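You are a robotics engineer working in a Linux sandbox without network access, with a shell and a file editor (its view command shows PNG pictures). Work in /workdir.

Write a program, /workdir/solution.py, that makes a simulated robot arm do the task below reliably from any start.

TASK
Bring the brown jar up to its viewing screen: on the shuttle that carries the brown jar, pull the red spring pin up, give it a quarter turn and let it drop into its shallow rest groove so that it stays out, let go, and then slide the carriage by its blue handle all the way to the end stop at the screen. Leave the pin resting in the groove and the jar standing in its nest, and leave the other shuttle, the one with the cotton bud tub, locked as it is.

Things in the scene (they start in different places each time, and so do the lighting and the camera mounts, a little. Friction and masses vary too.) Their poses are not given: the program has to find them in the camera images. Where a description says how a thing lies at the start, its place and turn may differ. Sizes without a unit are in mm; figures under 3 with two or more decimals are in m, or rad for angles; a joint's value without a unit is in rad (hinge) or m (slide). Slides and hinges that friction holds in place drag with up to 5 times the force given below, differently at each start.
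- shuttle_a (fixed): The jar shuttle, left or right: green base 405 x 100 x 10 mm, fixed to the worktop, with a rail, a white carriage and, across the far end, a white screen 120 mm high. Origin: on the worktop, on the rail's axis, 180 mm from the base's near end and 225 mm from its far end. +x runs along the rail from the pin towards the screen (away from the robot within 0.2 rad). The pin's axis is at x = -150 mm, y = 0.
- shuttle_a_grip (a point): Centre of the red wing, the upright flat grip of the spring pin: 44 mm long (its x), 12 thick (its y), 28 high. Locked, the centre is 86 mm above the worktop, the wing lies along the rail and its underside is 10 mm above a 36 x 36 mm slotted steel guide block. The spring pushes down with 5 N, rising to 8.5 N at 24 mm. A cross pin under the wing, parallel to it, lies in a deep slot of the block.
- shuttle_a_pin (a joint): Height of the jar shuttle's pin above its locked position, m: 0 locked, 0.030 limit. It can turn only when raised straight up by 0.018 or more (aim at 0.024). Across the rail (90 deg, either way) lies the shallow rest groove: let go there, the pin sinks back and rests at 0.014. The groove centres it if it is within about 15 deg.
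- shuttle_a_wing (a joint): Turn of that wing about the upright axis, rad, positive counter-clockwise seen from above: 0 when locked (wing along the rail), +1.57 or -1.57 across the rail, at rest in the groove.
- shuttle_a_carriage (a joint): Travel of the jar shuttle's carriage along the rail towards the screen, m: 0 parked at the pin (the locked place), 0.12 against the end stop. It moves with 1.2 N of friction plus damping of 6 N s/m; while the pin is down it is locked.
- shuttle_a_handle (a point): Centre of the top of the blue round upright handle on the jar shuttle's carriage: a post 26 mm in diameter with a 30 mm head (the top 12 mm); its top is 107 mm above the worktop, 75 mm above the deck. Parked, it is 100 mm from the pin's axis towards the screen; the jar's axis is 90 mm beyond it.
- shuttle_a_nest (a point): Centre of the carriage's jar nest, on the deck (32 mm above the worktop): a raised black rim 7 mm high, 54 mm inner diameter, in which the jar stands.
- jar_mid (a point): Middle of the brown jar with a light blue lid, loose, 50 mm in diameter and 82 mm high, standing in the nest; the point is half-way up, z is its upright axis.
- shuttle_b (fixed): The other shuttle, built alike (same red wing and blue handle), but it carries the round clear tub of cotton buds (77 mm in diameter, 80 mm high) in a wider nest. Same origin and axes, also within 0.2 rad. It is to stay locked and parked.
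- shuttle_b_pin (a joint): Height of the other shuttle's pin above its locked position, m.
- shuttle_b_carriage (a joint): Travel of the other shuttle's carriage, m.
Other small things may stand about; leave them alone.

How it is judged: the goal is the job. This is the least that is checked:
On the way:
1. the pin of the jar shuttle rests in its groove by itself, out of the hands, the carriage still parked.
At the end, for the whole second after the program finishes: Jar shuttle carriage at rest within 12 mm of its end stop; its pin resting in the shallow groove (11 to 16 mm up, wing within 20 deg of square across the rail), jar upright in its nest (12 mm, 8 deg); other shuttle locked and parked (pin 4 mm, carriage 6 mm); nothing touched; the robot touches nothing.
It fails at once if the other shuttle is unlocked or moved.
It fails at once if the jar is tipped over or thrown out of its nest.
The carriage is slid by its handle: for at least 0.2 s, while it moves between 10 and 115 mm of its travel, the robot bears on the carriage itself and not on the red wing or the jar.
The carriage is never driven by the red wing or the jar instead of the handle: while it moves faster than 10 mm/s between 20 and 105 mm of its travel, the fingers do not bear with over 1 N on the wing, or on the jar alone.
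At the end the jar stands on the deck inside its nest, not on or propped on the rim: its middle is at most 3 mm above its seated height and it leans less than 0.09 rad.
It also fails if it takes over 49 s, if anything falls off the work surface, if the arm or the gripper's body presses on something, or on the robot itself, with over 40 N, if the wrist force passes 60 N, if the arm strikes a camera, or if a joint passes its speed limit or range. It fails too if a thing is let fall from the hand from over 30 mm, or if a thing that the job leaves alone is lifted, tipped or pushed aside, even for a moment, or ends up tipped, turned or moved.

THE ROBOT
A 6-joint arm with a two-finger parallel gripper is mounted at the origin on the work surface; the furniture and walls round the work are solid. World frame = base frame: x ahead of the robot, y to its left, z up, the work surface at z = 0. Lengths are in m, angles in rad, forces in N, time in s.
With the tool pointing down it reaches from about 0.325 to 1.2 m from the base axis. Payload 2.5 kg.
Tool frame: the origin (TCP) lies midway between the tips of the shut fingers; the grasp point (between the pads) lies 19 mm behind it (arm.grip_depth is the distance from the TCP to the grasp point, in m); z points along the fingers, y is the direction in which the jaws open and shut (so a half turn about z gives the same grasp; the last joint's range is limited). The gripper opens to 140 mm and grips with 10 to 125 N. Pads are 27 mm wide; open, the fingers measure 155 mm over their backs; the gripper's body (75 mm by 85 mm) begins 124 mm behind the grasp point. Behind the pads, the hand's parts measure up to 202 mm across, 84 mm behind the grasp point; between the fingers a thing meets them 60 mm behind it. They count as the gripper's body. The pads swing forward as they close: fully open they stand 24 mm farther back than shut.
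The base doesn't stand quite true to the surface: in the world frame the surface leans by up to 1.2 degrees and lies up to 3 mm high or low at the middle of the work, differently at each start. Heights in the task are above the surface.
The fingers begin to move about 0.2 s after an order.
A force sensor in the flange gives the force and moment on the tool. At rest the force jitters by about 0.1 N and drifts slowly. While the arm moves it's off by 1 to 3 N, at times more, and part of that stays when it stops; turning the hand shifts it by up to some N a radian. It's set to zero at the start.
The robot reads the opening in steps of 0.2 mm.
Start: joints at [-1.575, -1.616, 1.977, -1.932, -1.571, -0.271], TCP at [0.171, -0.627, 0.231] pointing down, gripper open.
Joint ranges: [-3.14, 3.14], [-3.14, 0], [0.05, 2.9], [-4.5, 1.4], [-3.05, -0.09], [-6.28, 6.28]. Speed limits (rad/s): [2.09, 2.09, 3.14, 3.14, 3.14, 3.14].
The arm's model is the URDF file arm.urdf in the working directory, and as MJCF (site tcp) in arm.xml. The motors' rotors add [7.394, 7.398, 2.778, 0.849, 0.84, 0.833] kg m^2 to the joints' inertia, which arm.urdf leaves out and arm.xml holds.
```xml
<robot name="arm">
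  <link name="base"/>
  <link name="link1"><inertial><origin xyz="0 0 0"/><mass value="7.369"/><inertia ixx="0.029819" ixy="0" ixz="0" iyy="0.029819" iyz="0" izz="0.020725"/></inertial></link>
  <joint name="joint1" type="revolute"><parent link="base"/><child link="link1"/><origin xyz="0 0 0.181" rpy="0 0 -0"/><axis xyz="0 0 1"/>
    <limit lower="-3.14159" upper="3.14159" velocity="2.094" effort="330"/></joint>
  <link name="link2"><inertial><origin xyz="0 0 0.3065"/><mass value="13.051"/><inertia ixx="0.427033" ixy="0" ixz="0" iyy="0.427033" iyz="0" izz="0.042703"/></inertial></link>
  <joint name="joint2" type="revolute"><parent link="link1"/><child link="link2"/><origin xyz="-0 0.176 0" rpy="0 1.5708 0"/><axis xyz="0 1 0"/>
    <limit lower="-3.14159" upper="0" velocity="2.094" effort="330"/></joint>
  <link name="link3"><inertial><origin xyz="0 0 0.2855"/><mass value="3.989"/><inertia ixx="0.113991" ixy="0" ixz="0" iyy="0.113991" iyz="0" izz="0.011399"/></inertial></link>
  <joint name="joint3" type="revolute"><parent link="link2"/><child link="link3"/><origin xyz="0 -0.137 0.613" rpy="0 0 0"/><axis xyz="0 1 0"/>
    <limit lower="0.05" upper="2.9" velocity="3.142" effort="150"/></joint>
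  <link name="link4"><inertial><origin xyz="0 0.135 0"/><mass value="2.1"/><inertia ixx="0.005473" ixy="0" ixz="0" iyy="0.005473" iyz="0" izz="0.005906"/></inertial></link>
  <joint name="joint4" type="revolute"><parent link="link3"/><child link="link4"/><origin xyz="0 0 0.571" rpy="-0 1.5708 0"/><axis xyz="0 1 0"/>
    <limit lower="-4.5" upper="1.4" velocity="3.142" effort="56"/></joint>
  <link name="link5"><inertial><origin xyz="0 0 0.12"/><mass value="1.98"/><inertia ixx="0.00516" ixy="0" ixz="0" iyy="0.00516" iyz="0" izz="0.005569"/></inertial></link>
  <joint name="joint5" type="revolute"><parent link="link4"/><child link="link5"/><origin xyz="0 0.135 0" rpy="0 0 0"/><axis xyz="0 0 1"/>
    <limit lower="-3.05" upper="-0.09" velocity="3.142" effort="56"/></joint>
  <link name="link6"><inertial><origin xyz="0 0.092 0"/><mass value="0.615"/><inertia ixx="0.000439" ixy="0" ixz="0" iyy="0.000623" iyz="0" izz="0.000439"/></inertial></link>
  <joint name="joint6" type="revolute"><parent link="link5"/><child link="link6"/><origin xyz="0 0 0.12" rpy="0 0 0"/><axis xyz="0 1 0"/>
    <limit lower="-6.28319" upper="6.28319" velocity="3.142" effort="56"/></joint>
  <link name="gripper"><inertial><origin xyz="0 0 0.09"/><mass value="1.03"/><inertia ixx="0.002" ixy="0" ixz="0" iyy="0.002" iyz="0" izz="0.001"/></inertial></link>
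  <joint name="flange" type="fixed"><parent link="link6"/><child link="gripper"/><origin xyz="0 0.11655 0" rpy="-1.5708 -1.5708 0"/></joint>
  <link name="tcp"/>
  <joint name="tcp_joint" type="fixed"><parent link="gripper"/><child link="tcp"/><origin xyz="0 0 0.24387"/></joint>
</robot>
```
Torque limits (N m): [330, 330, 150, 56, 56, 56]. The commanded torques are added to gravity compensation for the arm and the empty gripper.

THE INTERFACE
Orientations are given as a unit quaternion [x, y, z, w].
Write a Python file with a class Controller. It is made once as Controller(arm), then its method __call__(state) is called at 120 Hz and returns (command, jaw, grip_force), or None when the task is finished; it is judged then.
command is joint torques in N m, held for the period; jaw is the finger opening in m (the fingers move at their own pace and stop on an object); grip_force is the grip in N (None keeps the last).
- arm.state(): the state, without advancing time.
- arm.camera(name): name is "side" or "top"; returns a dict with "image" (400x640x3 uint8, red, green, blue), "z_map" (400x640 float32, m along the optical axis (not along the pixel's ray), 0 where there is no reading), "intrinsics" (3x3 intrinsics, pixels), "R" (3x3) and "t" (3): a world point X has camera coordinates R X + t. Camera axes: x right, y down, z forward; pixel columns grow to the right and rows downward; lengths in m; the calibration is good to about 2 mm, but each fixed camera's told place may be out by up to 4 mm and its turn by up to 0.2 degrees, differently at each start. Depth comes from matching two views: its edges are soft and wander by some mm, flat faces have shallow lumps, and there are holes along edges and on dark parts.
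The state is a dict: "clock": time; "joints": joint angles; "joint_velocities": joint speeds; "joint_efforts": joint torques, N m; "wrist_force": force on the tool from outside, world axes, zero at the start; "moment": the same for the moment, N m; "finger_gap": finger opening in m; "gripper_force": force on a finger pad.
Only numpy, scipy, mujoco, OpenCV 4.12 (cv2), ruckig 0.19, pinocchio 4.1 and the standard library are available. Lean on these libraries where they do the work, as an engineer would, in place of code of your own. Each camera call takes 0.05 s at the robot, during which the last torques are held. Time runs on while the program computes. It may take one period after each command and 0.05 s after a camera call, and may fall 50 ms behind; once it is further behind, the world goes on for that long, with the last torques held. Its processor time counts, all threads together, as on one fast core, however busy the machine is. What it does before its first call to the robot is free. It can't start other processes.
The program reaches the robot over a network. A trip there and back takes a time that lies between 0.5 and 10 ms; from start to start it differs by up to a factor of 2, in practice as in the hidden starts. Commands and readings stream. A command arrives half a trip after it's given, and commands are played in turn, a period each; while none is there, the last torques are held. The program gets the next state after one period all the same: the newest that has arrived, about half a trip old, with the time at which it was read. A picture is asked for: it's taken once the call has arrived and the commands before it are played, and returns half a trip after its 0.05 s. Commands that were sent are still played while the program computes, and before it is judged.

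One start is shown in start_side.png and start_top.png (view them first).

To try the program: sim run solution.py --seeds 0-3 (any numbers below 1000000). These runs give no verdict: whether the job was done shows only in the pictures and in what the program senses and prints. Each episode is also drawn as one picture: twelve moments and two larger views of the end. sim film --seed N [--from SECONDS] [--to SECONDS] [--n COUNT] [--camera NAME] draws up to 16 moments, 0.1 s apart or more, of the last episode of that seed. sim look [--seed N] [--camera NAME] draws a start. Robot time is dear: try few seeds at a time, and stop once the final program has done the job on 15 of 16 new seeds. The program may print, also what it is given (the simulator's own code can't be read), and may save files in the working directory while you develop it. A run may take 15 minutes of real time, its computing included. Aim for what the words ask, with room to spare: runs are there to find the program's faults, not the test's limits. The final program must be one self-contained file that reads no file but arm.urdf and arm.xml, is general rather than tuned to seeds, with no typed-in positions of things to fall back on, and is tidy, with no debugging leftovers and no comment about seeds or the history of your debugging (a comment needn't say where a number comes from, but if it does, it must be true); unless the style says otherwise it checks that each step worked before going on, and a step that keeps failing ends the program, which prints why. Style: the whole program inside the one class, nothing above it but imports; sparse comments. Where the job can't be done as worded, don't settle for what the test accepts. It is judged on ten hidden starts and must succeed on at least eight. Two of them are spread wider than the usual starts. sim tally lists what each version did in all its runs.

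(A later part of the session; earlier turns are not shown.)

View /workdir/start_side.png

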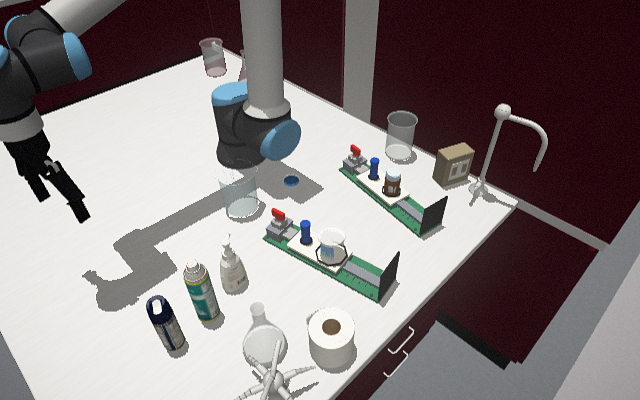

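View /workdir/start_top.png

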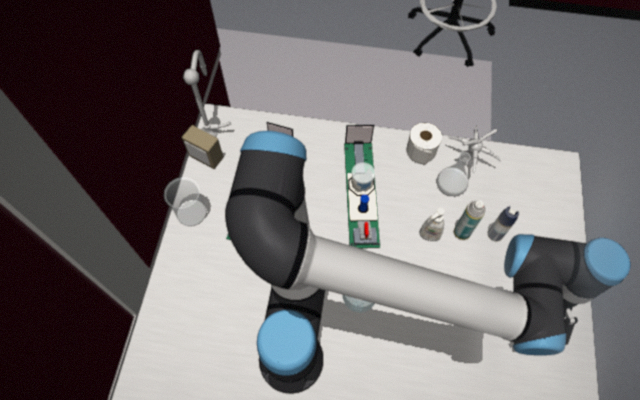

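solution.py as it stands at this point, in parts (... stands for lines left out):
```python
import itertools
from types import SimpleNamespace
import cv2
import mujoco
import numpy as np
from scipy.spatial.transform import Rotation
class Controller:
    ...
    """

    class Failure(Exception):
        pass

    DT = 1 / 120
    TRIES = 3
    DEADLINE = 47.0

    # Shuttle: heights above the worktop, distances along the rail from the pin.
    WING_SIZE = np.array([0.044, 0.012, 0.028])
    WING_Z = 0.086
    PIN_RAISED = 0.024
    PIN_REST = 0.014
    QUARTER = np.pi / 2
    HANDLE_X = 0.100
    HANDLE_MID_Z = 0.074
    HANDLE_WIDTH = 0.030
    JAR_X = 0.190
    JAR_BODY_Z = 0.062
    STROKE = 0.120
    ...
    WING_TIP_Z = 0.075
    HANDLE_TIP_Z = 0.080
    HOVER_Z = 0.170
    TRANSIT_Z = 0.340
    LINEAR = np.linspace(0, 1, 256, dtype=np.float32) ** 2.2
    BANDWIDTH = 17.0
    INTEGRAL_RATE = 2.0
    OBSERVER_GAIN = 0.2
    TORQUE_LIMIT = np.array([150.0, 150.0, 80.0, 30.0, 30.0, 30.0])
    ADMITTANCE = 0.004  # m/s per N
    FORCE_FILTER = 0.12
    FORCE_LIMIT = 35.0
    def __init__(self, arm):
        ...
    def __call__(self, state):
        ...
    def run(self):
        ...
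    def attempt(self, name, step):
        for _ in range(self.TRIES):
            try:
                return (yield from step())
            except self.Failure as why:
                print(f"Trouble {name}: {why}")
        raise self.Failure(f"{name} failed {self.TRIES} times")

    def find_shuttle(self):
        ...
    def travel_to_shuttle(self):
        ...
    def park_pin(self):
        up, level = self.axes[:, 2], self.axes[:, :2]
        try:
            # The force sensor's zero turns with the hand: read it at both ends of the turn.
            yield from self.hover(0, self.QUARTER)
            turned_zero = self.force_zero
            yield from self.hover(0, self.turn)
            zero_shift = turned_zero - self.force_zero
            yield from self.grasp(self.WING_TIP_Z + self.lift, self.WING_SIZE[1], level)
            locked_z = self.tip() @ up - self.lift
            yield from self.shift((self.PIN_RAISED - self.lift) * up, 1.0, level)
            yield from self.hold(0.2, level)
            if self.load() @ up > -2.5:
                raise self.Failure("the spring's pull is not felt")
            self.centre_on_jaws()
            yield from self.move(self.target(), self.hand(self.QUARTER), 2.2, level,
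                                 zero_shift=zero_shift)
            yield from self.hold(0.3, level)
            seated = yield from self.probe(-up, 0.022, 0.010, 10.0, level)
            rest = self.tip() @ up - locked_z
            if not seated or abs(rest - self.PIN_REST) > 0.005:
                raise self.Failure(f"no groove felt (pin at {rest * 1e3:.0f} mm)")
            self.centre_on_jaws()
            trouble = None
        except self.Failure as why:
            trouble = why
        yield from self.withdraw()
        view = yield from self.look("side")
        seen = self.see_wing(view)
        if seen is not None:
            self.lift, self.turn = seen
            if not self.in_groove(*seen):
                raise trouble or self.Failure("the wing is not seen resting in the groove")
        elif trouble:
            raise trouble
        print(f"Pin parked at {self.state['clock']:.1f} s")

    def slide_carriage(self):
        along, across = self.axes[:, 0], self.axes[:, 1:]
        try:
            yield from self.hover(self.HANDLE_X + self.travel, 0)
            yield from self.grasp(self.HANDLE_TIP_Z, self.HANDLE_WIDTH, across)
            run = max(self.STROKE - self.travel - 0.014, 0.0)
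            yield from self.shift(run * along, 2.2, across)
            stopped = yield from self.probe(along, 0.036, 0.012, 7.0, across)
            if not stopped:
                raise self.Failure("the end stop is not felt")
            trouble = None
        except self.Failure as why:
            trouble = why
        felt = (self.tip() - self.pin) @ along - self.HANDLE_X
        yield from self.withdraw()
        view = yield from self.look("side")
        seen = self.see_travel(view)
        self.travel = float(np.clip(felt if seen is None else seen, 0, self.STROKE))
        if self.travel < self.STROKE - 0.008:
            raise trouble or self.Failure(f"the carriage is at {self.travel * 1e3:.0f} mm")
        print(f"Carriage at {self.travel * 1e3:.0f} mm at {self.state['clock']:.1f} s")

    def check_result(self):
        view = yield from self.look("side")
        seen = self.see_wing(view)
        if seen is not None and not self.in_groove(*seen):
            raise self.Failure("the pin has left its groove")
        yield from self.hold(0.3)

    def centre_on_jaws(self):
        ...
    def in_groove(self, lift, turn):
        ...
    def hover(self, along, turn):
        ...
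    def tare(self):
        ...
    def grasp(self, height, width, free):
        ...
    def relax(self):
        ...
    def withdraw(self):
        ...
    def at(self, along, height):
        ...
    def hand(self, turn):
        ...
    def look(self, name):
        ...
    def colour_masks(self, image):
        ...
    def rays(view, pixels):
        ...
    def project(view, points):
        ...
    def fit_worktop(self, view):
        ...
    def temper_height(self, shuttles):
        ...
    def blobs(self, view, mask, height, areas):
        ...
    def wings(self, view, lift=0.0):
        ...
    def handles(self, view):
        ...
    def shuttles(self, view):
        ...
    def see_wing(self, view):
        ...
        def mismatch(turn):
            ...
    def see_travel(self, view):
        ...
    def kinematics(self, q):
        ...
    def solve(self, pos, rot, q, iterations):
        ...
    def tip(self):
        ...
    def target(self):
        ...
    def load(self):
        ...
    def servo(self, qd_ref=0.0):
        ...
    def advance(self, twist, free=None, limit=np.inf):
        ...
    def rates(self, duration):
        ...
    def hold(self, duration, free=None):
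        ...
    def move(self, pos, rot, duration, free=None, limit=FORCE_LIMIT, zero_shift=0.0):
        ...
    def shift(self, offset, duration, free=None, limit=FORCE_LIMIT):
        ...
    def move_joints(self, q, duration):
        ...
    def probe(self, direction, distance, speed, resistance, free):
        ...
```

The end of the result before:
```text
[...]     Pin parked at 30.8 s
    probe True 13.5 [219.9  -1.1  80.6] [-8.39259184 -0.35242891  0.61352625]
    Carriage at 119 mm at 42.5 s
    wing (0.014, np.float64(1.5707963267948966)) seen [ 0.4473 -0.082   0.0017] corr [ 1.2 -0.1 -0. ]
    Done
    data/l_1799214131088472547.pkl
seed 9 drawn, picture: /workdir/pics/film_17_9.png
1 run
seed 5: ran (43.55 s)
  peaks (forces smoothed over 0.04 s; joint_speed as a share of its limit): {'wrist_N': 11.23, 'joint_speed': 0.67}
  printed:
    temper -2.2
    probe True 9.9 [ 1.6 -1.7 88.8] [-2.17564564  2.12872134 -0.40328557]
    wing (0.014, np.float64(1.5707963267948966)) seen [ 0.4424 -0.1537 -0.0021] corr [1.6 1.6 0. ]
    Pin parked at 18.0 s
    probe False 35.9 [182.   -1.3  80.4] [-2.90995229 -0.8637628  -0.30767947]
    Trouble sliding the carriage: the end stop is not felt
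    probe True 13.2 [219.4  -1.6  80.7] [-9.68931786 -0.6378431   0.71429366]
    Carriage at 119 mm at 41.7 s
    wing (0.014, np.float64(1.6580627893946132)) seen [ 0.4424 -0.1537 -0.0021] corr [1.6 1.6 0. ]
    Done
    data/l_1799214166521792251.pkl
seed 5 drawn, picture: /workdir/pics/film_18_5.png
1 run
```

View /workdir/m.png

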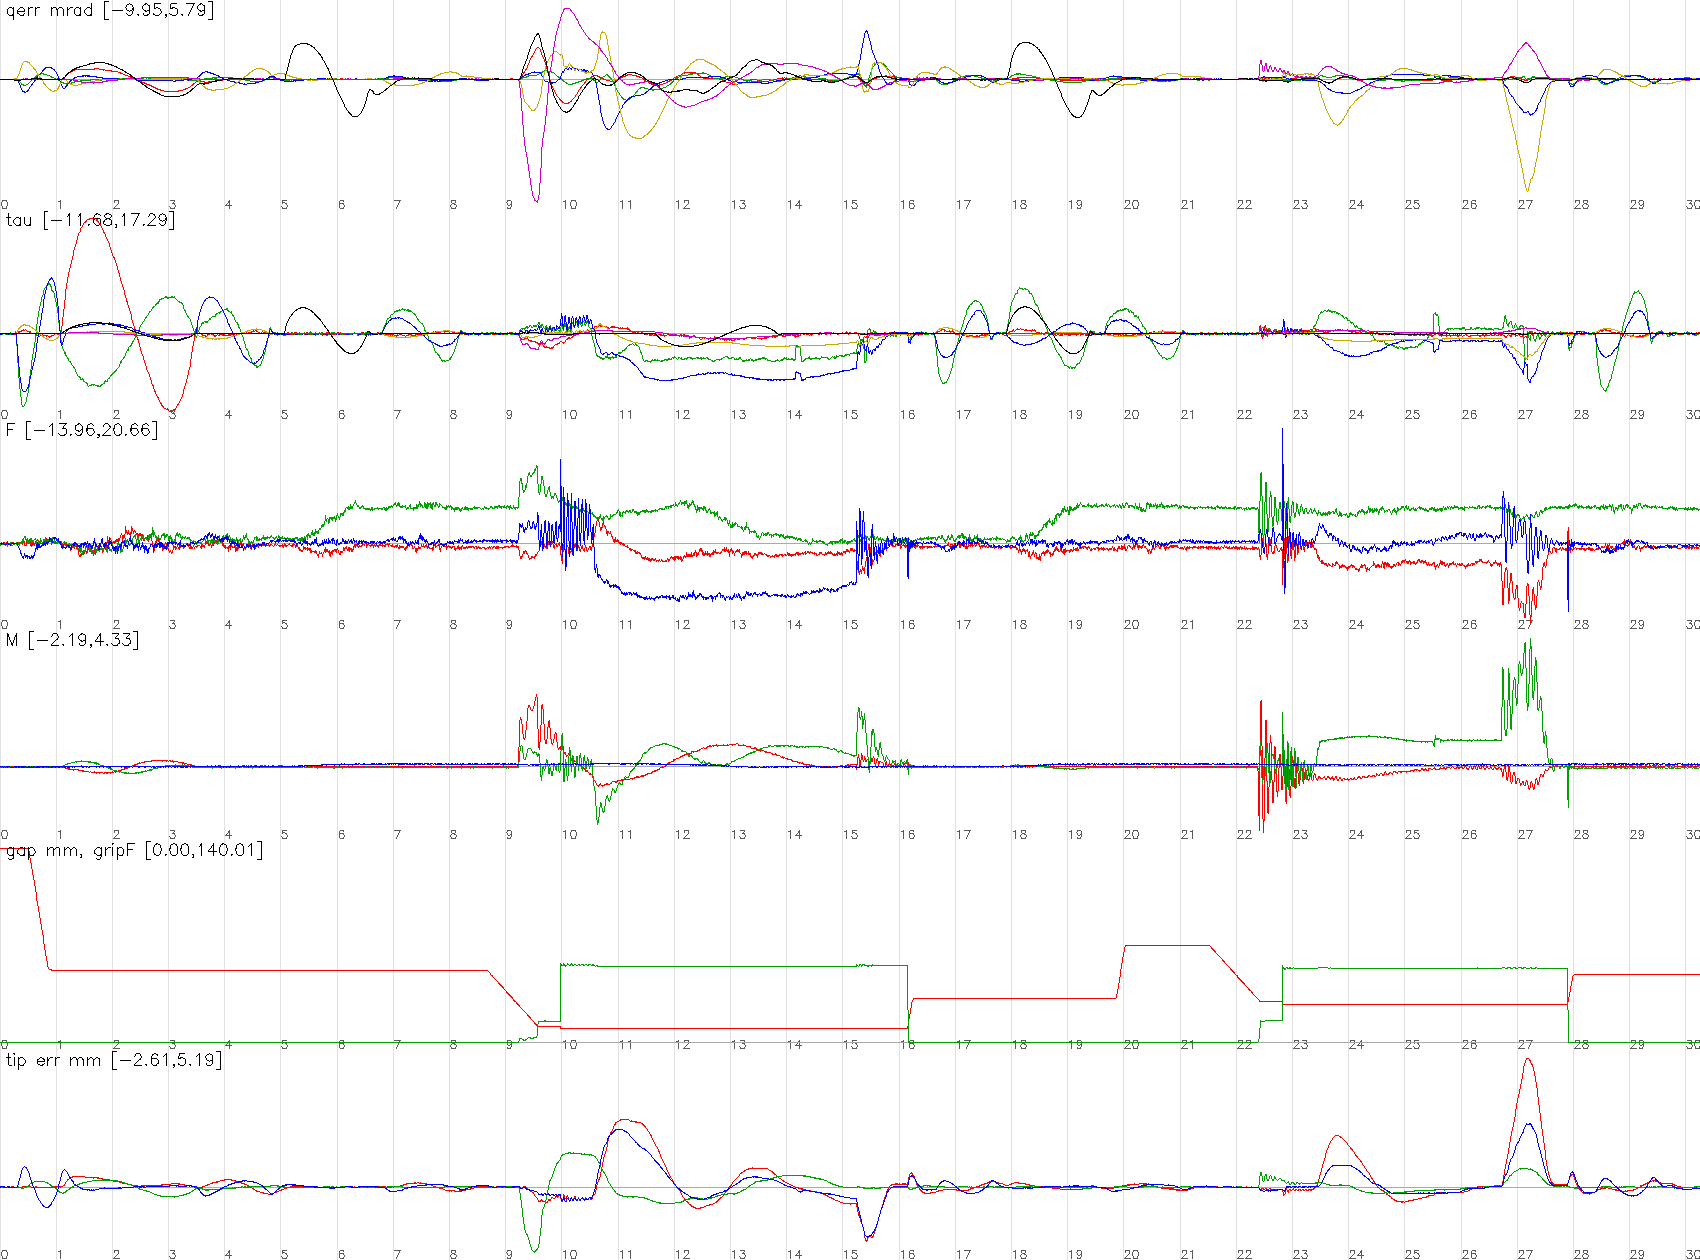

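```bash
cd /workdir; python3 - <<'E'
s=open('solution.py').read()
def rep(a,b,n=1):
    global s
    assert s.count(a)==n,a
    s=s.replace(a,b)
rep('''    DEADLINE = 47.0
''','''    LAST_TRY_AT = 34.0
    DEADLINE = 47.5
''')
rep('''                print(f"Trouble {name}: {why}")
''','''                print(f"Trouble {name}: {why}")
            if self.state["clock"] > self.LAST_TRY_AT:
                raise self.Failure(f"no time left for {name}")
''')
a=s.index('            stopped = yield from');b=s.index('    def check_result')
s=s[:a]+'''            stopped = yield from self.probe(along, 0.036, 0.012, 7.0, across)
            if not stopped or self.felt_travel() < self.STROKE - 0.008:
                raise self.Failure("the end stop is not felt")
            trouble = None
        except self.Failure as why:
            trouble = why
        felt = self.felt_travel()
        yield from self.withdraw()
        view = yield from self.look("side")
        seen = self.see_travel(view)
        self.travel = float(np.clip(felt if seen is None else seen, 0, self.STROKE))
        if self.STROKE - self.travel > (0.005 if trouble else 0.010):
            raise trouble or self.Failure(f"the carriage is at {self.travel * 1e3:.0f} mm")
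        print(f"Carriage at {self.travel * 1e3:.0f} mm at {self.state['clock']:.1f} s")

    def felt_travel(self):
        return (self.tip() - self.pin) @ self.axes[:, 0] - self.HANDLE_X

'''+s[b:]
rep('''        print(f"Pin parked at {self.state['clock']:.1f} s")''','''        print(f"Pin parked at {self.state['clock']:.1f} s" + (" (not seen)" if seen is None else ""))''')
open('solution.py','w').write(s)
E
cat solution.py
```

```text
import itertools
from types import SimpleNamespace

import cv2
import mujoco
import numpy as np
from scipy.spatial.transform import Rotation


class Controller:
    """Parks the jar shuttle's pin in its groove, then slides the carriage to the screen.

    The steps are generators that yield one torque command per period. The cameras place
    the shuttle to some millimetres; the hand gives way to the wrist force to take up the rest.
    """

    class Failure(Exception):
        pass

    DT = 1 / 120
    TRIES = 3
    LAST_TRY_AT = 34.0
    DEADLINE = 47.5

    # Shuttle: heights above the worktop, distances along the rail from the pin.
    WING_SIZE = np.array([0.044, 0.012, 0.028])
    WING_Z = 0.086
    PIN_RAISED = 0.024
    PIN_REST = 0.014
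    QUARTER = np.pi / 2
    HANDLE_X = 0.100
    HANDLE_MID_Z = 0.074
    HANDLE_WIDTH = 0.030
    JAR_X = 0.190
    JAR_BODY_Z = 0.062
    STROKE = 0.120

    # Fingertip heights.
    WING_TIP_Z = 0.075
    HANDLE_TIP_Z = 0.080
    HOVER_Z = 0.170
    TRANSIT_Z = 0.340

    LINEAR = np.linspace(0, 1, 256, dtype=np.float32) ** 2.2

    BANDWIDTH = 17.0
    INTEGRAL_RATE = 2.0
    OBSERVER_GAIN = 0.2
    TORQUE_LIMIT = np.array([150.0, 150.0, 80.0, 30.0, 30.0, 30.0])
    ADMITTANCE = 0.004  # m/s per N
    FORCE_FILTER = 0.12
    FORCE_LIMIT = 35.0

    def __init__(self, arm):
        self.arm = arm
        self.model = mujoco.MjModel.from_xml_path("arm.xml")
        self.model.opt.gravity[:] = 0
        self.data = mujoco.MjData(self.model)
        self.jaw, self.grip = 0.14, 15.0
        self.q_ref = None
        self.qd_ref = np.zeros(6)
        self.qd = np.zeros(6)
        self.integral = np.zeros(6)
        self.free_integral = np.zeros(6)
        self.force = np.zeros(3)
        self.force_zero = np.zeros(3)
        self.steps = self.run()

    def __call__(self, state):
        self.state = state
        if self.q_ref is None:
            self.q_ref = np.array(state["joints"])
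        self.force += self.FORCE_FILTER * (state["wrist_force"] - self.force)
        if state["clock"] > self.DEADLINE:
            print("Stopped: out of time")
            return None
        torque = next(self.steps, None)
        return None if torque is None else (torque, self.jaw, self.grip)

    # ---- The job ----

    def run(self):
        try:
            yield from self.attempt("finding the jar shuttle", self.find_shuttle)
            yield from self.travel_to_shuttle()
            yield from self.attempt("parking the pin", self.park_pin)
            yield from self.attempt("sliding the carriage", self.slide_carriage)
            yield from self.check_result()
            print("Done")
        except self.Failure as why:
            print(f"Stopped: {why}")

    def attempt(self, name, step):
        for _ in range(self.TRIES):
            try:
                return (yield from step())
            except self.Failure as why:
                print(f"Trouble {name}: {why}")
            if self.state["clock"] > self.LAST_TRY_AT:
                raise self.Failure(f"no time left for {name}")
        raise self.Failure(f"{name} failed {self.TRIES} times")

    def find_shuttle(self):
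        for name in ("side", "top"):
            view = yield from self.look(name)
            self.fit_worktop(view)
            yield self.servo()
            self.temper_height(self.shuttles(view))
            found = sorted(self.shuttles(view), key=lambda s: -s.brown)
            if found and found[0].brown > max([0.2] + [2 * s.brown for s in found[1:]]):
                self.axes = found[0].axes
                self.seen_pin = found[0].pin
                self.pin = found[0].pin.copy()
                self.lift, self.turn, self.travel = 0.0, 0.0, 0.0
                return
        raise self.Failure("no single shuttle with a brown jar is in sight")

    def travel_to_shuttle(self):
        self.jaw = 0.052
        pos, rot, _ = self.kinematics(self.q_ref)
        yield from self.move(np.array([pos[0], pos[1], self.TRANSIT_Z]), rot, 0.8)
        goal = self.at(0, self.TRANSIT_Z)
        guess = self.q_ref.copy()
        guess[0] += np.arctan2(goal[1], goal[0]) - np.arctan2(pos[1], pos[0])
        q = self.solve(goal, self.hand(self.QUARTER), guess, 40)
        if np.linalg.norm(self.kinematics(q)[0] - goal) > 0.001:
            raise self.Failure("the shuttle is out of reach")
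        yield from self.move_joints(q, 2.4)

    def park_pin(self):
        up, level = self.axes[:, 2], self.axes[:, :2]
        try:
            # The force sensor's zero turns with the hand: read it at both ends of the turn.
            yield from self.hover(0, self.QUARTER)
            turned_zero = self.force_zero
            yield from self.hover(0, self.turn)
            zero_shift = turned_zero - self.force_zero
            yield from self.grasp(self.WING_TIP_Z + self.lift, self.WING_SIZE[1], level)
            locked_z = self.tip() @ up - self.lift
            yield from self.shift((self.PIN_RAISED - self.lift) * up, 1.0, level)
            yield from self.hold(0.2, level)
            if self.load() @ up > -2.5:
                raise self.Failure("the spring's pull is not felt")
            self.centre_on_jaws()
            yield from self.move(self.target(), self.hand(self.QUARTER), 2.2, level,
                                 zero_shift=zero_shift)
            yield from self.hold(0.3, level)
            seated = yield from self.probe(-up, 0.022, 0.010, 10.0, level)
            rest = self.tip() @ up - locked_z
            if not seated or abs(rest - self.PIN_REST) > 0.005:
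                raise self.Failure(f"no groove felt (pin at {rest * 1e3:.0f} mm)")
            self.centre_on_jaws()
            trouble = None
        except self.Failure as why:
            trouble = why
        yield from self.withdraw()
        view = yield from self.look("side")
        seen = self.see_wing(view)
        if seen is not None:
            self.lift, self.turn = seen
            if not self.in_groove(*seen):
                raise trouble or self.Failure("the wing is not seen resting in the groove")
        elif trouble:
            raise trouble
        print(f"Pin parked at {self.state['clock']:.1f} s" + (" (not seen)" if seen is None else ""))

    def slide_carriage(self):
        along, across = self.axes[:, 0], self.axes[:, 1:]
        try:
            yield from self.hover(self.HANDLE_X + self.travel, 0)
            yield from self.grasp(self.HANDLE_TIP_Z, self.HANDLE_WIDTH, across)
            run = max(self.STROKE - self.travel - 0.014, 0.0)
            yield from self.shift(run * along, 2.2, across)
            stopped = yield from self.probe(along, 0.036, 0.012, 7.0, across)
            if not stopped or self.felt_travel() < self.STROKE - 0.008:
                raise self.Failure("the end stop is not felt")
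            trouble = None
        except self.Failure as why:
            trouble = why
        felt = self.felt_travel()
        yield from self.withdraw()
        view = yield from self.look("side")
        seen = self.see_travel(view)
        self.travel = float(np.clip(felt if seen is None else seen, 0, self.STROKE))
        if self.STROKE - self.travel > (0.005 if trouble else 0.010):
            raise trouble or self.Failure(f"the carriage is at {self.travel * 1e3:.0f} mm")
        print(f"Carriage at {self.travel * 1e3:.0f} mm at {self.state['clock']:.1f} s")

    def felt_travel(self):
        return (self.tip() - self.pin) @ self.axes[:, 0] - self.HANDLE_X

    def check_result(self):
        view = yield from self.look("side")
        seen = self.see_wing(view)
        if seen is not None and not self.in_groove(*seen):
            raise self.Failure("the pin has left its groove")
        yield from self.hold(0.3)

    def centre_on_jaws(self):
        """A gripped wing tells where the pin is along the closing direction."""
        pos, rot, _ = self.kinematics(self.state["joints"])
        closing = rot[:, 1] - (rot[:, 1] @ self.normal) * self.normal
        self.pin += closing * ((pos - self.pin) @ closing)

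    def in_groove(self, lift, turn):
        return lift < self.PIN_REST + 0.006 and abs(turn - self.QUARTER) < np.radians(21)

    def hover(self, along, turn):
        pos, rot, _ = self.kinematics(self.q_ref)
        goal, hand = self.at(along, self.HOVER_Z), self.hand(turn)
        duration = max(0.3, 0.95 * Rotation.from_matrix(hand @ rot.T).magnitude(),
                       3.2 * np.sqrt(np.linalg.norm(goal - pos)))
        yield from self.move(goal, hand, duration)
        yield from self.tare()

    def tare(self):
        yield from self.hold(0.25)
        self.force_zero = self.force.copy()
        self.free_integral = self.integral.copy()

    def grasp(self, height, width, free):
        self.jaw, self.grip = width + 0.040, 15.0
        yield from self.shift((height - self.HOVER_Z) * self.normal, 1.4, limit=12.0)
        yield from self.tare()
        # Close gradually, so that the hand centres itself on the part.
        while self.jaw > width - 0.010:
            self.jaw -= 0.045 * self.DT
            yield from self.hold(self.DT, free)
        yield from self.hold(0.4, free)
        self.jaw, self.grip = 0.0, 50.0
        yield from self.hold(0.5, free)
        gap = self.state["finger_gap"]
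        if abs(gap - width) > 0.006:
            raise self.Failure(f"the fingers closed to {gap * 1e3:.0f} mm")

    def relax(self):
        """Takes the load off the hand, so that it does not spring away on letting go."""
        q_ref, q, integral = self.q_ref, self.state["joints"], self.integral
        for share in np.cumsum(self.rates(0.5)) * self.DT:
            self.integral = integral + share * (self.free_integral - integral)
            self.q_ref = q_ref + share * (q - q_ref)
            yield self.servo()

    def withdraw(self):
        yield from self.relax()
        if self.jaw < self.state["finger_gap"]:
            self.jaw = min(self.state["finger_gap"] + 0.022, 0.14)
        yield from self.hold(0.7)
        rise = self.HOVER_Z - self.target()[2]
        if rise > 0.02:
            yield from self.shift(rise * self.axes[:, 2], 1.0, limit=np.inf)

    def at(self, along, height):
        return self.pin + self.axes @ [along, 0, height]

    def hand(self, turn):
        """Pointing down at the worktop; at zero turn the jaws close across the rail."""
        down = np.diag([-1.0, 1.0, -1.0])
        return self.axes @ Rotation.from_euler("z", turn).as_matrix() @ down

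    # ---- Vision ----

    def look(self, name):
        yield from self.hold(0.2)
        shot = self.arm.camera(name)
        yield self.servo()
        red, blue, brown = self.colour_masks(shot["image"])
        yield self.servo()
        return SimpleNamespace(K=shot["intrinsics"], R=shot["R"], eye=-shot["R"].T @ shot["t"],
                               depth=shot["z_map"], red=red, blue=blue, brown=brown)

    def colour_masks(self, image):
        r, g, b = cv2.split(image.astype(np.int16))
        redness, blueness = r - np.maximum(g, b), b - np.maximum(r, g)
        # Haze weakens these differences, but not those in linear light.
        lr, lg, lb = cv2.split(cv2.LUT(image, self.LINEAR))
        red = (redness > 32) | ((redness > 18) & (lr - lg > 0.032))
        blue = (blueness > 24) | ((blueness > 18) & (lb - lg > 0.018))
        red &= 3 * abs(g - b) < redness
        blue &= b - g > g - r
        brown = (r - g > 8) & (r - b > 14) & (g >= b) & (g < 130)
        return red, blue, brown

    @staticmethod
    def rays(view, pixels):
        """World rays through the pixels, scaled to unit depth."""
        flat = (pixels - view.K[:2, 2]) / np.diag(view.K)[:2]
        return np.concatenate([flat, np.ones_like(flat[..., :1])], axis=-1) @ view.R

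    @staticmethod
    def project(view, points):
        image = (points - view.eye) @ view.R.T @ view.K.T
        return image[..., :2] / image[..., 2:]

    def fit_worktop(self, view):
        v, u = np.mgrid[:view.depth.shape[0]:4, :view.depth.shape[1]:4].reshape(2, -1)
        points = view.eye + self.rays(view, np.c_[u, v]) * view.depth[v, u, None]
        points = points[(abs(points[:, 2]) < 0.04) & (points[:, 0] > 0.1)
                        & (np.hypot(points[:, 0], points[:, 1]) < 0.9)]
        if len(points) < 200:
            raise self.Failure("the worktop is not in sight")
        terms = np.c_[points[:, :2], np.ones(len(points))]
        keep = np.ones(len(points), bool)
        for band in (0.015, 0.008, 0.006, 0.005, 0.005):
            plane = np.linalg.lstsq(terms[keep], points[keep, 2], rcond=None)[0]
            keep = abs(terms @ plane - points[:, 2]) < band
        normal = np.array([-plane[0], -plane[1], 1.0])
        self.normal = normal / np.linalg.norm(normal)
        self.offset = plane[2] * self.normal[2]

    def temper_height(self, shuttles):
        """Depth has a bias; the worktop is known to lie near z = 0 at the middle of the work."""
        if shuttles:
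            middle = np.mean([s.pin + self.HANDLE_X * s.axes[:, 0] for s in shuttles], axis=0)
            self.offset -= middle[2] - np.clip(middle[2] / 2, -0.004, 0.004)

    def blobs(self, view, mask, height, areas):
        """Patches of the given area (m^2) and height, each with its foot on the worktop."""
        count, labels, stats, centres = cv2.connectedComponentsWithStats(mask.astype(np.uint8))
        found = []
        for i in np.flatnonzero(stats[1:count, 4] >= 15) + 1:
            ray = self.rays(view, centres[i])
            depth = (self.offset + height - view.eye @ self.normal) / (ray @ self.normal)
            area = stats[i, 4] * (depth / view.K[0, 0]) ** 2
            if depth < 0 or not areas[0] < area < areas[1]:
                continue
            x, y, w, h = stats[i, :4]
            v, u = np.nonzero(labels[y:y + h, x:x + w] == i)
            measured = view.depth[v + y, u + x]
            if measured.any() and abs(np.median(measured[measured > 0]) - depth) > 0.06:
                continue
            found.append(SimpleNamespace(foot=view.eye + depth * ray - height * self.normal,
                                         ray=ray, pixels=np.c_[u + x, v + y]))
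        return found

    def wings(self, view, lift=0.0):
        return self.blobs(view, view.red, self.WING_Z + lift, (3e-4, 2e-3))

    def handles(self, view):
        return self.blobs(view, view.blue, self.HANDLE_MID_Z, (7e-4, 3.5e-3))

    def shuttles(self, view):
        found = []
        for wing, handle in itertools.product(self.wings(view), self.handles(view)):
            span = handle.foot - wing.foot
            along = span / np.linalg.norm(span)
            if abs(np.linalg.norm(span) - self.HANDLE_X) > 0.015 or along[0] < 0.8:
                continue
            jar = wing.foot + self.JAR_X * along + self.JAR_BODY_Z * self.normal
            u, v = np.rint(self.project(view, jar)).astype(int)
            patch = view.brown[max(v - 6, 0):v + 7, max(u - 6, 0):u + 7]
            found.append(SimpleNamespace(
                pin=wing.foot, brown=patch.mean() if patch.size else 0.0,
                axes=np.c_[along, np.cross(self.normal, along), self.normal]))
        return found

    def see_wing(self, view):
        """The wing's lift and turn, or None if it is hidden."""
        near = [w for w in self.wings(view, self.PIN_REST)
                if np.linalg.norm(w.foot - self.seen_pin) < 0.03]
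        if len(near) != 1:
            return None
        wing = near[0]
        locked = self.seen_pin + self.WING_Z * self.normal
        lift = np.linalg.lstsq(np.c_[self.normal, -wing.ray], view.eye - locked, rcond=None)[0][0]
        corners = np.array(list(itertools.product((-0.5, 0.5), repeat=3))) * self.WING_SIZE
        spread = np.cov(wing.pixels.T)

        def mismatch(turn):
            box = Rotation.from_euler("z", turn).apply(corners) @ self.axes.T + locked
            m = cv2.moments(cv2.convexHull(self.project(view, box).astype(np.float32)))
            model = np.array([[m["mu20"], m["mu11"]], [m["mu11"], m["mu02"]]]) / m["m00"]
            return np.linalg.norm(model - spread)

        turn = min(np.radians(np.arange(-30, 121, 5)), key=mismatch)
        if turn < 0.5 and lift < self.PIN_REST / 2:
            return 0.0, 0.0
        return float(np.clip(lift, self.PIN_REST, self.PIN_RAISED)), turn

    def see_travel(self, view):
        """The carriage's travel, or None if its handle is hidden."""
        for handle in self.handles(view):
            x, y, _ = (handle.foot - self.seen_pin) @ self.axes
            if abs(y) < 0.02 and -0.02 < x - self.HANDLE_X < self.STROKE + 0.02:
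                return x - self.HANDLE_X
        return None

    # ---- Motion ----

    def kinematics(self, q):
        self.data.qpos[:] = q
        mujoco.mj_kinematics(self.model, self.data)
        mujoco.mj_comPos(self.model, self.data)
        jacobian = np.zeros((6, 6))
        mujoco.mj_jacSite(self.model, self.data, jacobian[:3], jacobian[3:], 0)
        return self.data.site_xpos[0].copy(), self.data.site_xmat[0].reshape(3, 3).copy(), jacobian

    def solve(self, pos, rot, q, iterations):
        for _ in range(iterations):
            p, r, jacobian = self.kinematics(q)
            step = np.linalg.solve(jacobian, np.r_[pos - p, Rotation.from_matrix(rot @ r.T).as_rotvec()])
            q = q + step * min(1.0, 0.2 / (abs(step).max() + 1e-12))
        return q

    def tip(self):
        return self.kinematics(self.state["joints"])[0]

    def target(self):
        return self.kinematics(self.q_ref)[0]

    def load(self):
        return self.force - self.force_zero

    def servo(self, qd_ref=0.0):
        """Computed-torque control of the joints towards q_ref."""
        q = self.state["joints"]
        # Feeding back the raw, delayed joint speeds would excite the arm's 30 Hz mode.
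        self.qd += self.OBSERVER_GAIN * (self.state["joint_velocities"] - self.qd)
        feedforward = np.clip((qd_ref - self.qd_ref) / self.DT, -6, 6)
        self.qd_ref[:] = qd_ref
        error = self.q_ref - q
        self.integral = np.clip(self.integral + self.INTEGRAL_RATE * self.DT * error, -0.03, 0.03)
        qdd = feedforward + self.BANDWIDTH ** 2 * error + 2 * self.BANDWIDTH * (self.qd_ref - self.qd)
        self.data.qpos[:], self.data.qvel[:] = q, self.qd
        self.data.qacc[:] = qdd + self.BANDWIDTH ** 2 * self.integral
        mujoco.mj_inverse(self.model, self.data)
        self.qd += qdd * self.DT
        return np.clip(self.data.qfrc_inverse, -self.TORQUE_LIMIT, self.TORQUE_LIMIT)

    def advance(self, twist, free=None, limit=np.inf):
        """One period at the given twist, giving way to force along the columns of free."""
        peak = np.linalg.norm(self.state["wrist_force"] - self.force_zero)
        if peak > limit:
            raise self.Failure(f"blocked with {peak:.0f} N")
        jacobian = self.kinematics(self.q_ref)[2]
        qd = np.linalg.solve(jacobian, twist)
        self.q_ref = self.q_ref + qd * self.DT
        if free is not None:
            push = free @ free.T @ self.load()
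            give = self.ADMITTANCE * push * max(0.0, 1 - 1 / (np.linalg.norm(push) + 1e-9))
            self.q_ref += np.linalg.solve(jacobian, np.r_[give, 0, 0, 0]) * self.DT
        return self.servo(qd)

    def rates(self, duration):
        """Progress per second, period by period, of a minimum-jerk move."""
        s = np.linspace(0, 1, round(duration / self.DT) + 1)
        return np.diff(s ** 3 * (10 - 15 * s + 6 * s ** 2)) / self.DT

    def hold(self, duration, free=None):
        for _ in range(round(duration / self.DT)):
            yield self.advance(np.zeros(6), free)

    def move(self, pos, rot, duration, free=None, limit=FORCE_LIMIT, zero_shift=0.0):
        p, r, _ = self.kinematics(self.q_ref)
        change = np.r_[pos - p, Rotation.from_matrix(rot @ r.T).as_rotvec()]
        for rate in self.rates(duration):
            self.force_zero += zero_shift * rate * self.DT
            yield self.advance(rate * change, free, limit)

    def shift(self, offset, duration, free=None, limit=FORCE_LIMIT):
        pos, rot, _ = self.kinematics(self.q_ref)
        yield from self.move(pos + offset, rot, duration, free, limit)

    def move_joints(self, q, duration):
        change = q - self.q_ref
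        for rate in self.rates(duration):
            self.q_ref = self.q_ref + rate * change * self.DT
            yield self.servo(rate * change)

    def probe(self, direction, distance, speed, resistance, free):
        """Creeps along direction; True once the force against it has risen by resistance."""
        twist = np.r_[direction * speed, 0, 0, 0]
        before = self.force @ direction
        met = False
        for i in range(round(distance / speed / self.DT)):
            yield self.advance(twist * min(1.0, (i + 1) / 12), free, self.FORCE_LIMIT)
            met = before - self.force @ direction > resistance
            if met:
                break
        for share in np.linspace(1, 0, 8):
            yield self.advance(twist * share, free)
        return met
```

```bash
cd /workdir; python3 - <<'E'
s=open('solution.py').read()
def rep(a,b,n=1):
    global s
    assert s.count(a)==n,a
    s=s.replace(a,b)
rep("# Haze weakens these differences, but not those in linear light.","# Haze weakens these differences; those in linear light hold up better.")
rep("self.jaw = 0.052","self.jaw = self.WING_SIZE[1] + self.JAW_MARGIN")
rep("width + 0.040, 15.0","width + self.JAW_MARGIN, 15.0")
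rep("    TRANSIT_Z = 0.340\n","    TRANSIT_Z = 0.340\n\n    JAW_MARGIN = 0.040")
rep("JAW_MARGIN = 0.040\n    LINEAR","JAW_MARGIN = 0.040\n    LINEAR")
rep("guess, 40)","guess)")
rep("q, iterations):\n        for _ in range(iterations):","q):\n        for _ in range(40):")
rep("step = np.linalg.solve(jacobian, np.r_[pos - p, Rotation.from_matrix(rot @ r.T).as_rotvec()])","error = np.r_[pos - p, Rotation.from_matrix(rot @ r.T).as_rotvec()]\n            step = np.linalg.solve(jacobian, error)")
open('solution.py','w').write(s)
E
sed -n 36,48p solution.py; sim run solution.py --seeds 100-107
cat > ends.py <<'E'
import cv2,numpy as np,glob,sys
T=[]
for s in range(int(sys.argv[1]),int(sys.argv[1])+8):
    I=cv2.imread(glob.glob(f'pics/film_*_{s}.png')[-1]);I=I[675:1125,600:][100:400,150:550].copy();I=cv2.resize(I,None,fx=1.25,fy=1.25,interpolation=cv2.INTER_CUBIC);cv2.putText(I,str(s),(5,25),0,.8,(0,255,255),2);T.append(I)
cv2.imwrite('m.png',np.vstack([np.hstack(T[:4]),np.hstack(T[4:])]))
E
python3 ends.py 100
```

View /workdir/m.png

```text
    STROKE = 0.120

    # Fingertip heights.
    WING_TIP_Z = 0.075
    HANDLE_TIP_Z = 0.080
    HOVER_Z = 0.170
    TRANSIT_Z = 0.340

    JAW_MARGIN = 0.040
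    LINEAR = np.linspace(0, 1, 256, dtype=np.float32) ** 2.2

    BANDWIDTH = 17.0
    INTEGRAL_RATE = 2.0
seed 100: ran (31.61 s)
  peaks (forces smoothed over 0.04 s; joint_speed as a share of its limit): {'wrist_N': 9.91, 'joint_speed': 0.63}
  printed:
    Pin parked at 18.0 s
    Carriage at 118 mm at 29.7 s
    Done
seed 101: ran (31.57 s)
  peaks (forces smoothed over 0.04 s; joint_speed as a share of its limit): {'wrist_N': 11.51, 'joint_speed': 0.67}
  printed:
    Pin parked at 17.9 s
    Carriage at 120 mm at 29.7 s
    Done
seed 102: ran (31.55 s)
  peaks (forces smoothed over 0.04 s; joint_speed as a share of its limit): {'wrist_N': 13.38, 'joint_speed': 0.63}
  printed:
    Pin parked at 17.9 s
    Carriage at 120 mm at 29.7 s
    Done
seed 103: ran (31.54 s)
  peaks (forces smoothed over 0.04 s; joint_speed as a share of its limit): {'wrist_N': 11.18, 'joint_speed': 0.7}
  printed:
    Pin parked at 17.9 s
    Carriage at 119 mm at 29.7 s
    Done
seed 104: ran (31.6 s)
  peaks (forces smoothed over 0.04 s; joint_speed as a share of its limit): {'wrist_N': 10.67, 'joint_speed': 0.64}
  printed:
    Pin parked at 17.9 s
    Carriage at 118 mm at 29.7 s
    Done
seed 105: ran (31.57 s)
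  peaks (forces smoothed over 0.04 s; joint_speed as a share of its limit): {'wrist_N': 11.32, 'joint_speed': 0.64}
  printed:
    Pin parked at 17.9 s
    Carriage at 120 mm at 29.7 s
    Done
seed 106: ran (31.59 s)
  peaks (forces smoothed over 0.04 s; joint_speed as a share of its limit): {'wrist_N': 14.6, 'joint_speed': 0.67}
  printed:
    Pin parked at 17.9 s
    Carriage at 119 mm at 29.7 s
    Done
seed 107: ran (31.58 s)
  peaks (forces smoothed over 0.04 s; joint_speed as a share of its limit): {'wrist_N': 14.03, 'joint_speed': 0.63}
  printed:
    Pin parked at 18.0 s
    Carriage at 119 mm at 29.7 s
    Done
seed 100 drawn, picture: /workdir/pics/film_26_100.png
seed 101 drawn, picture: /workdir/pics/film_26_101.png
seed 102 drawn, picture: /workdir/pics/film_26_102.png
seed 103 drawn, picture: /workdir/pics/film_26_103.png
seed 104 drawn, picture: /workdir/pics/film_26_104.png
seed 105 drawn, picture: /workdir/pics/film_26_105.png
seed 106 drawn, picture: /workdir/pics/film_26_106.png
seed 107 drawn, picture: /workdir/pics/film_26_107.png
8 run
```

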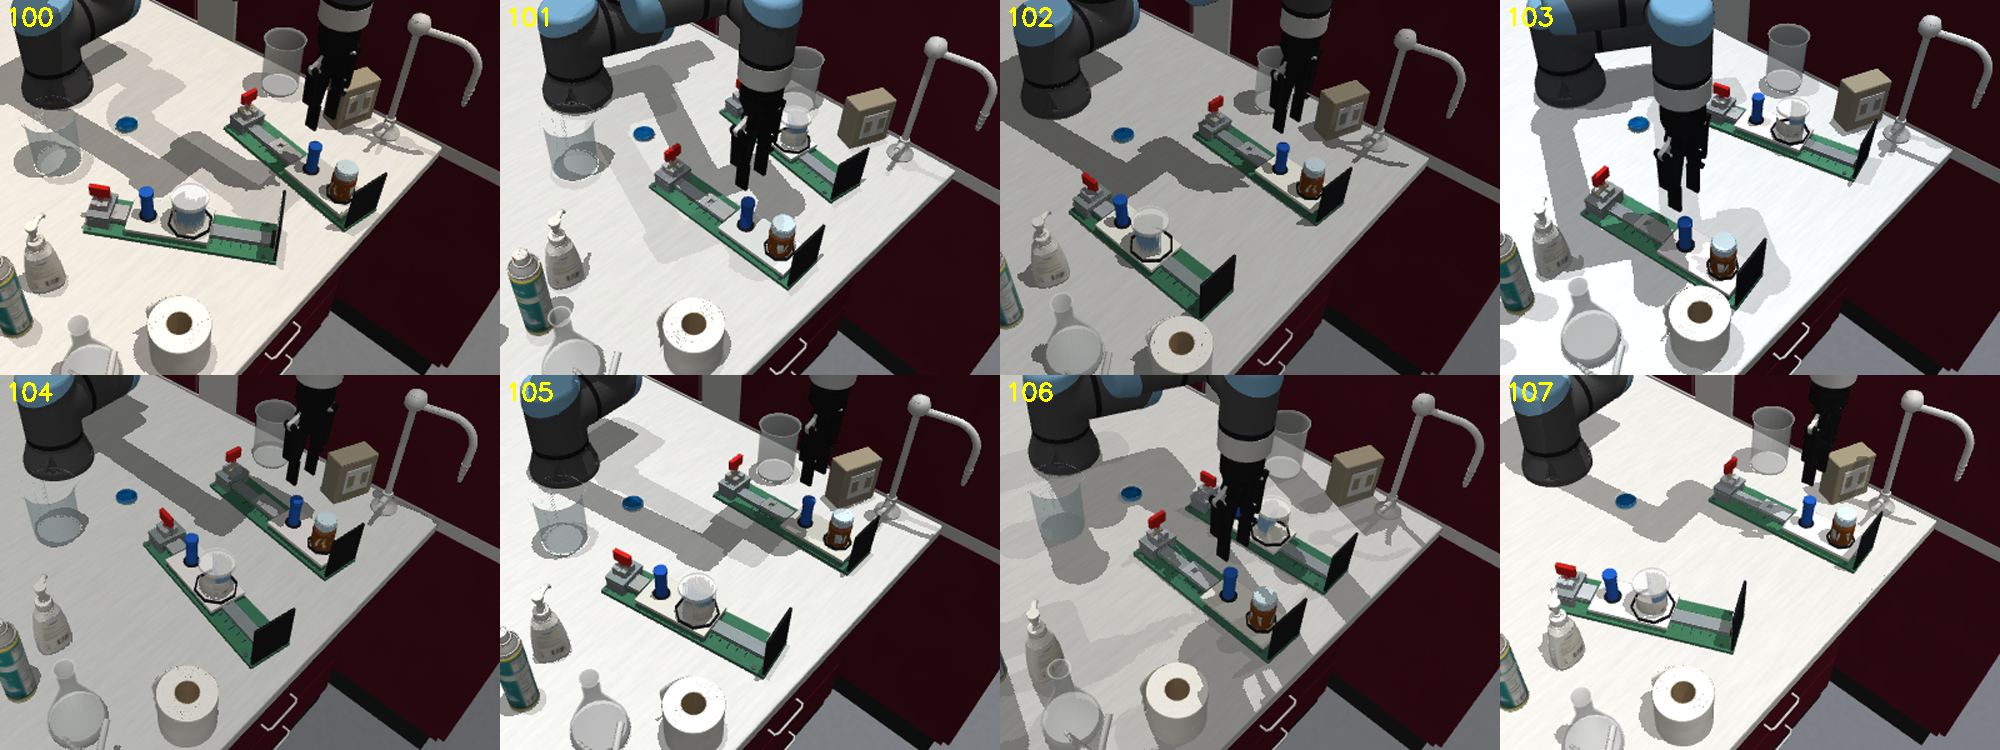

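```bash
cd /workdir; sim run solution.py --seeds 108-115 | grep -v drawn; python3 ends.py 108; sim tally
```

View /workdir/m.png

```text
seed 108: ran (31.52 s)
  peaks (forces smoothed over 0.04 s; joint_speed as a share of its limit): {'wrist_N': 10.86, 'joint_speed': 0.63}
  printed:
    Pin parked at 17.9 s
    Carriage at 120 mm at 29.6 s
    Done
seed 109: ran (31.37 s)
  peaks (forces smoothed over 0.04 s; joint_speed as a share of its limit): {'wrist_N': 13.26, 'joint_speed': 0.69}
  printed:
    Pin parked at 17.8 s
    Carriage at 120 mm at 29.5 s
    Done
seed 110: ran (31.58 s)
  peaks (forces smoothed over 0.04 s; joint_speed as a share of its limit): {'wrist_N': 13.38, 'joint_speed': 0.7}
  printed:
    Pin parked at 18.0 s
    Carriage at 120 mm at 29.7 s
    Done
seed 111: ran (31.59 s)
  peaks (forces smoothed over 0.04 s; joint_speed as a share of its limit): {'wrist_N': 11.35, 'joint_speed': 0.64}
  printed:
    Pin parked at 17.9 s
    Carriage at 120 mm at 29.7 s
    Done
seed 112: ran (31.59 s)
  peaks (forces smoothed over 0.04 s; joint_speed as a share of its limit): {'wrist_N': 13.68, 'joint_speed': 0.64}
  printed:
    Pin parked at 17.9 s
    Carriage at 118 mm at 29.7 s
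    Done
seed 113: ran (31.57 s)
  peaks (forces smoothed over 0.04 s; joint_speed as a share of its limit): {'wrist_N': 14.88, 'joint_speed': 0.65}
  printed:
    Pin parked at 17.9 s
    Carriage at 120 mm at 29.7 s
    Done
seed 114: ran (31.53 s)
  peaks (forces smoothed over 0.04 s; joint_speed as a share of its limit): {'wrist_N': 11.37, 'joint_speed': 0.68}
  printed:
    Pin parked at 17.9 s
    Carriage at 120 mm at 29.6 s
    Done
seed 115: ran (31.49 s)
  peaks (forces smoothed over 0.04 s; joint_speed as a share of its limit): {'wrist_N': 12.68, 'joint_speed': 0.7}
  printed:
    Pin parked at 17.9 s
    Carriage at 119 mm at 29.6 s
    Done
8 run
version 1, cap.py: 6 runs, on seeds 0-5; peak wrist force 0 N, highest fall 0 mm, largest shift of a thing to be left alone 0 mm
version 2, dbg.py: 1 runs, on seeds 0; peak wrist force 23 N, highest fall 0 mm, largest shift of a thing to be left alone 0 mm
version 3, dbg.py: 1 runs, on seeds 0; peak wrist force 13 N, highest fall 0 mm, largest shift of a thing to be left alone 0 mm
version 4, dbg.py: 3 runs, on seeds 2-4; peak wrist force 16 N, highest fall 0 mm, largest shift of a thing to be left alone 0 mm
version 5, dbg.py: 3 runs, on seeds 4,7-8; peak wrist force 13 N, highest fall 0 mm, largest shift of a thing to be left alone 0 mm
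version 6, dbg.py: 2 runs, on seeds 3,8; peak wrist force 14 N, highest fall 0 mm, largest shift of a thing to be left alone 0 mm
version 7, flt.py: 1 runs, on seeds 9; peak wrist force 10 N, highest fall 0 mm, largest shift of a thing to be left alone 0 mm
version 8, flt2.py: 1 runs, on seeds 5; peak wrist force 11 N, highest fall 0 mm, largest shift of a thing to be left alone 0 mm
version 9, solution.py as it stands: 16 runs, on seeds 100-115; peak wrist force 15 N, highest fall 0 mm, largest shift of a thing to be left alone 0 mm
```

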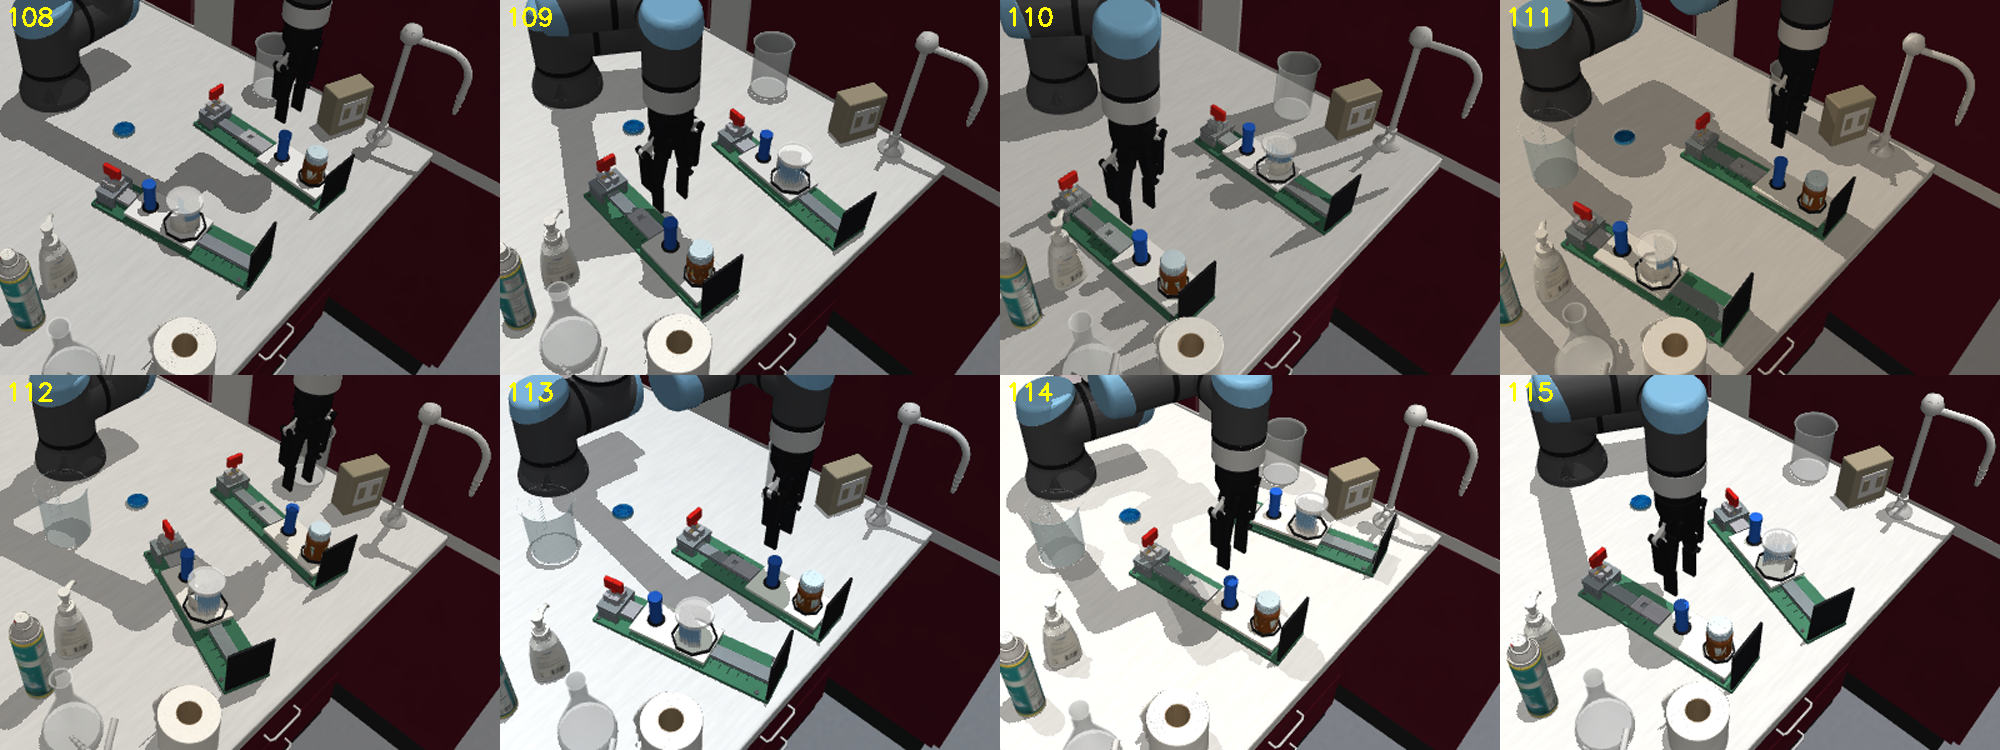

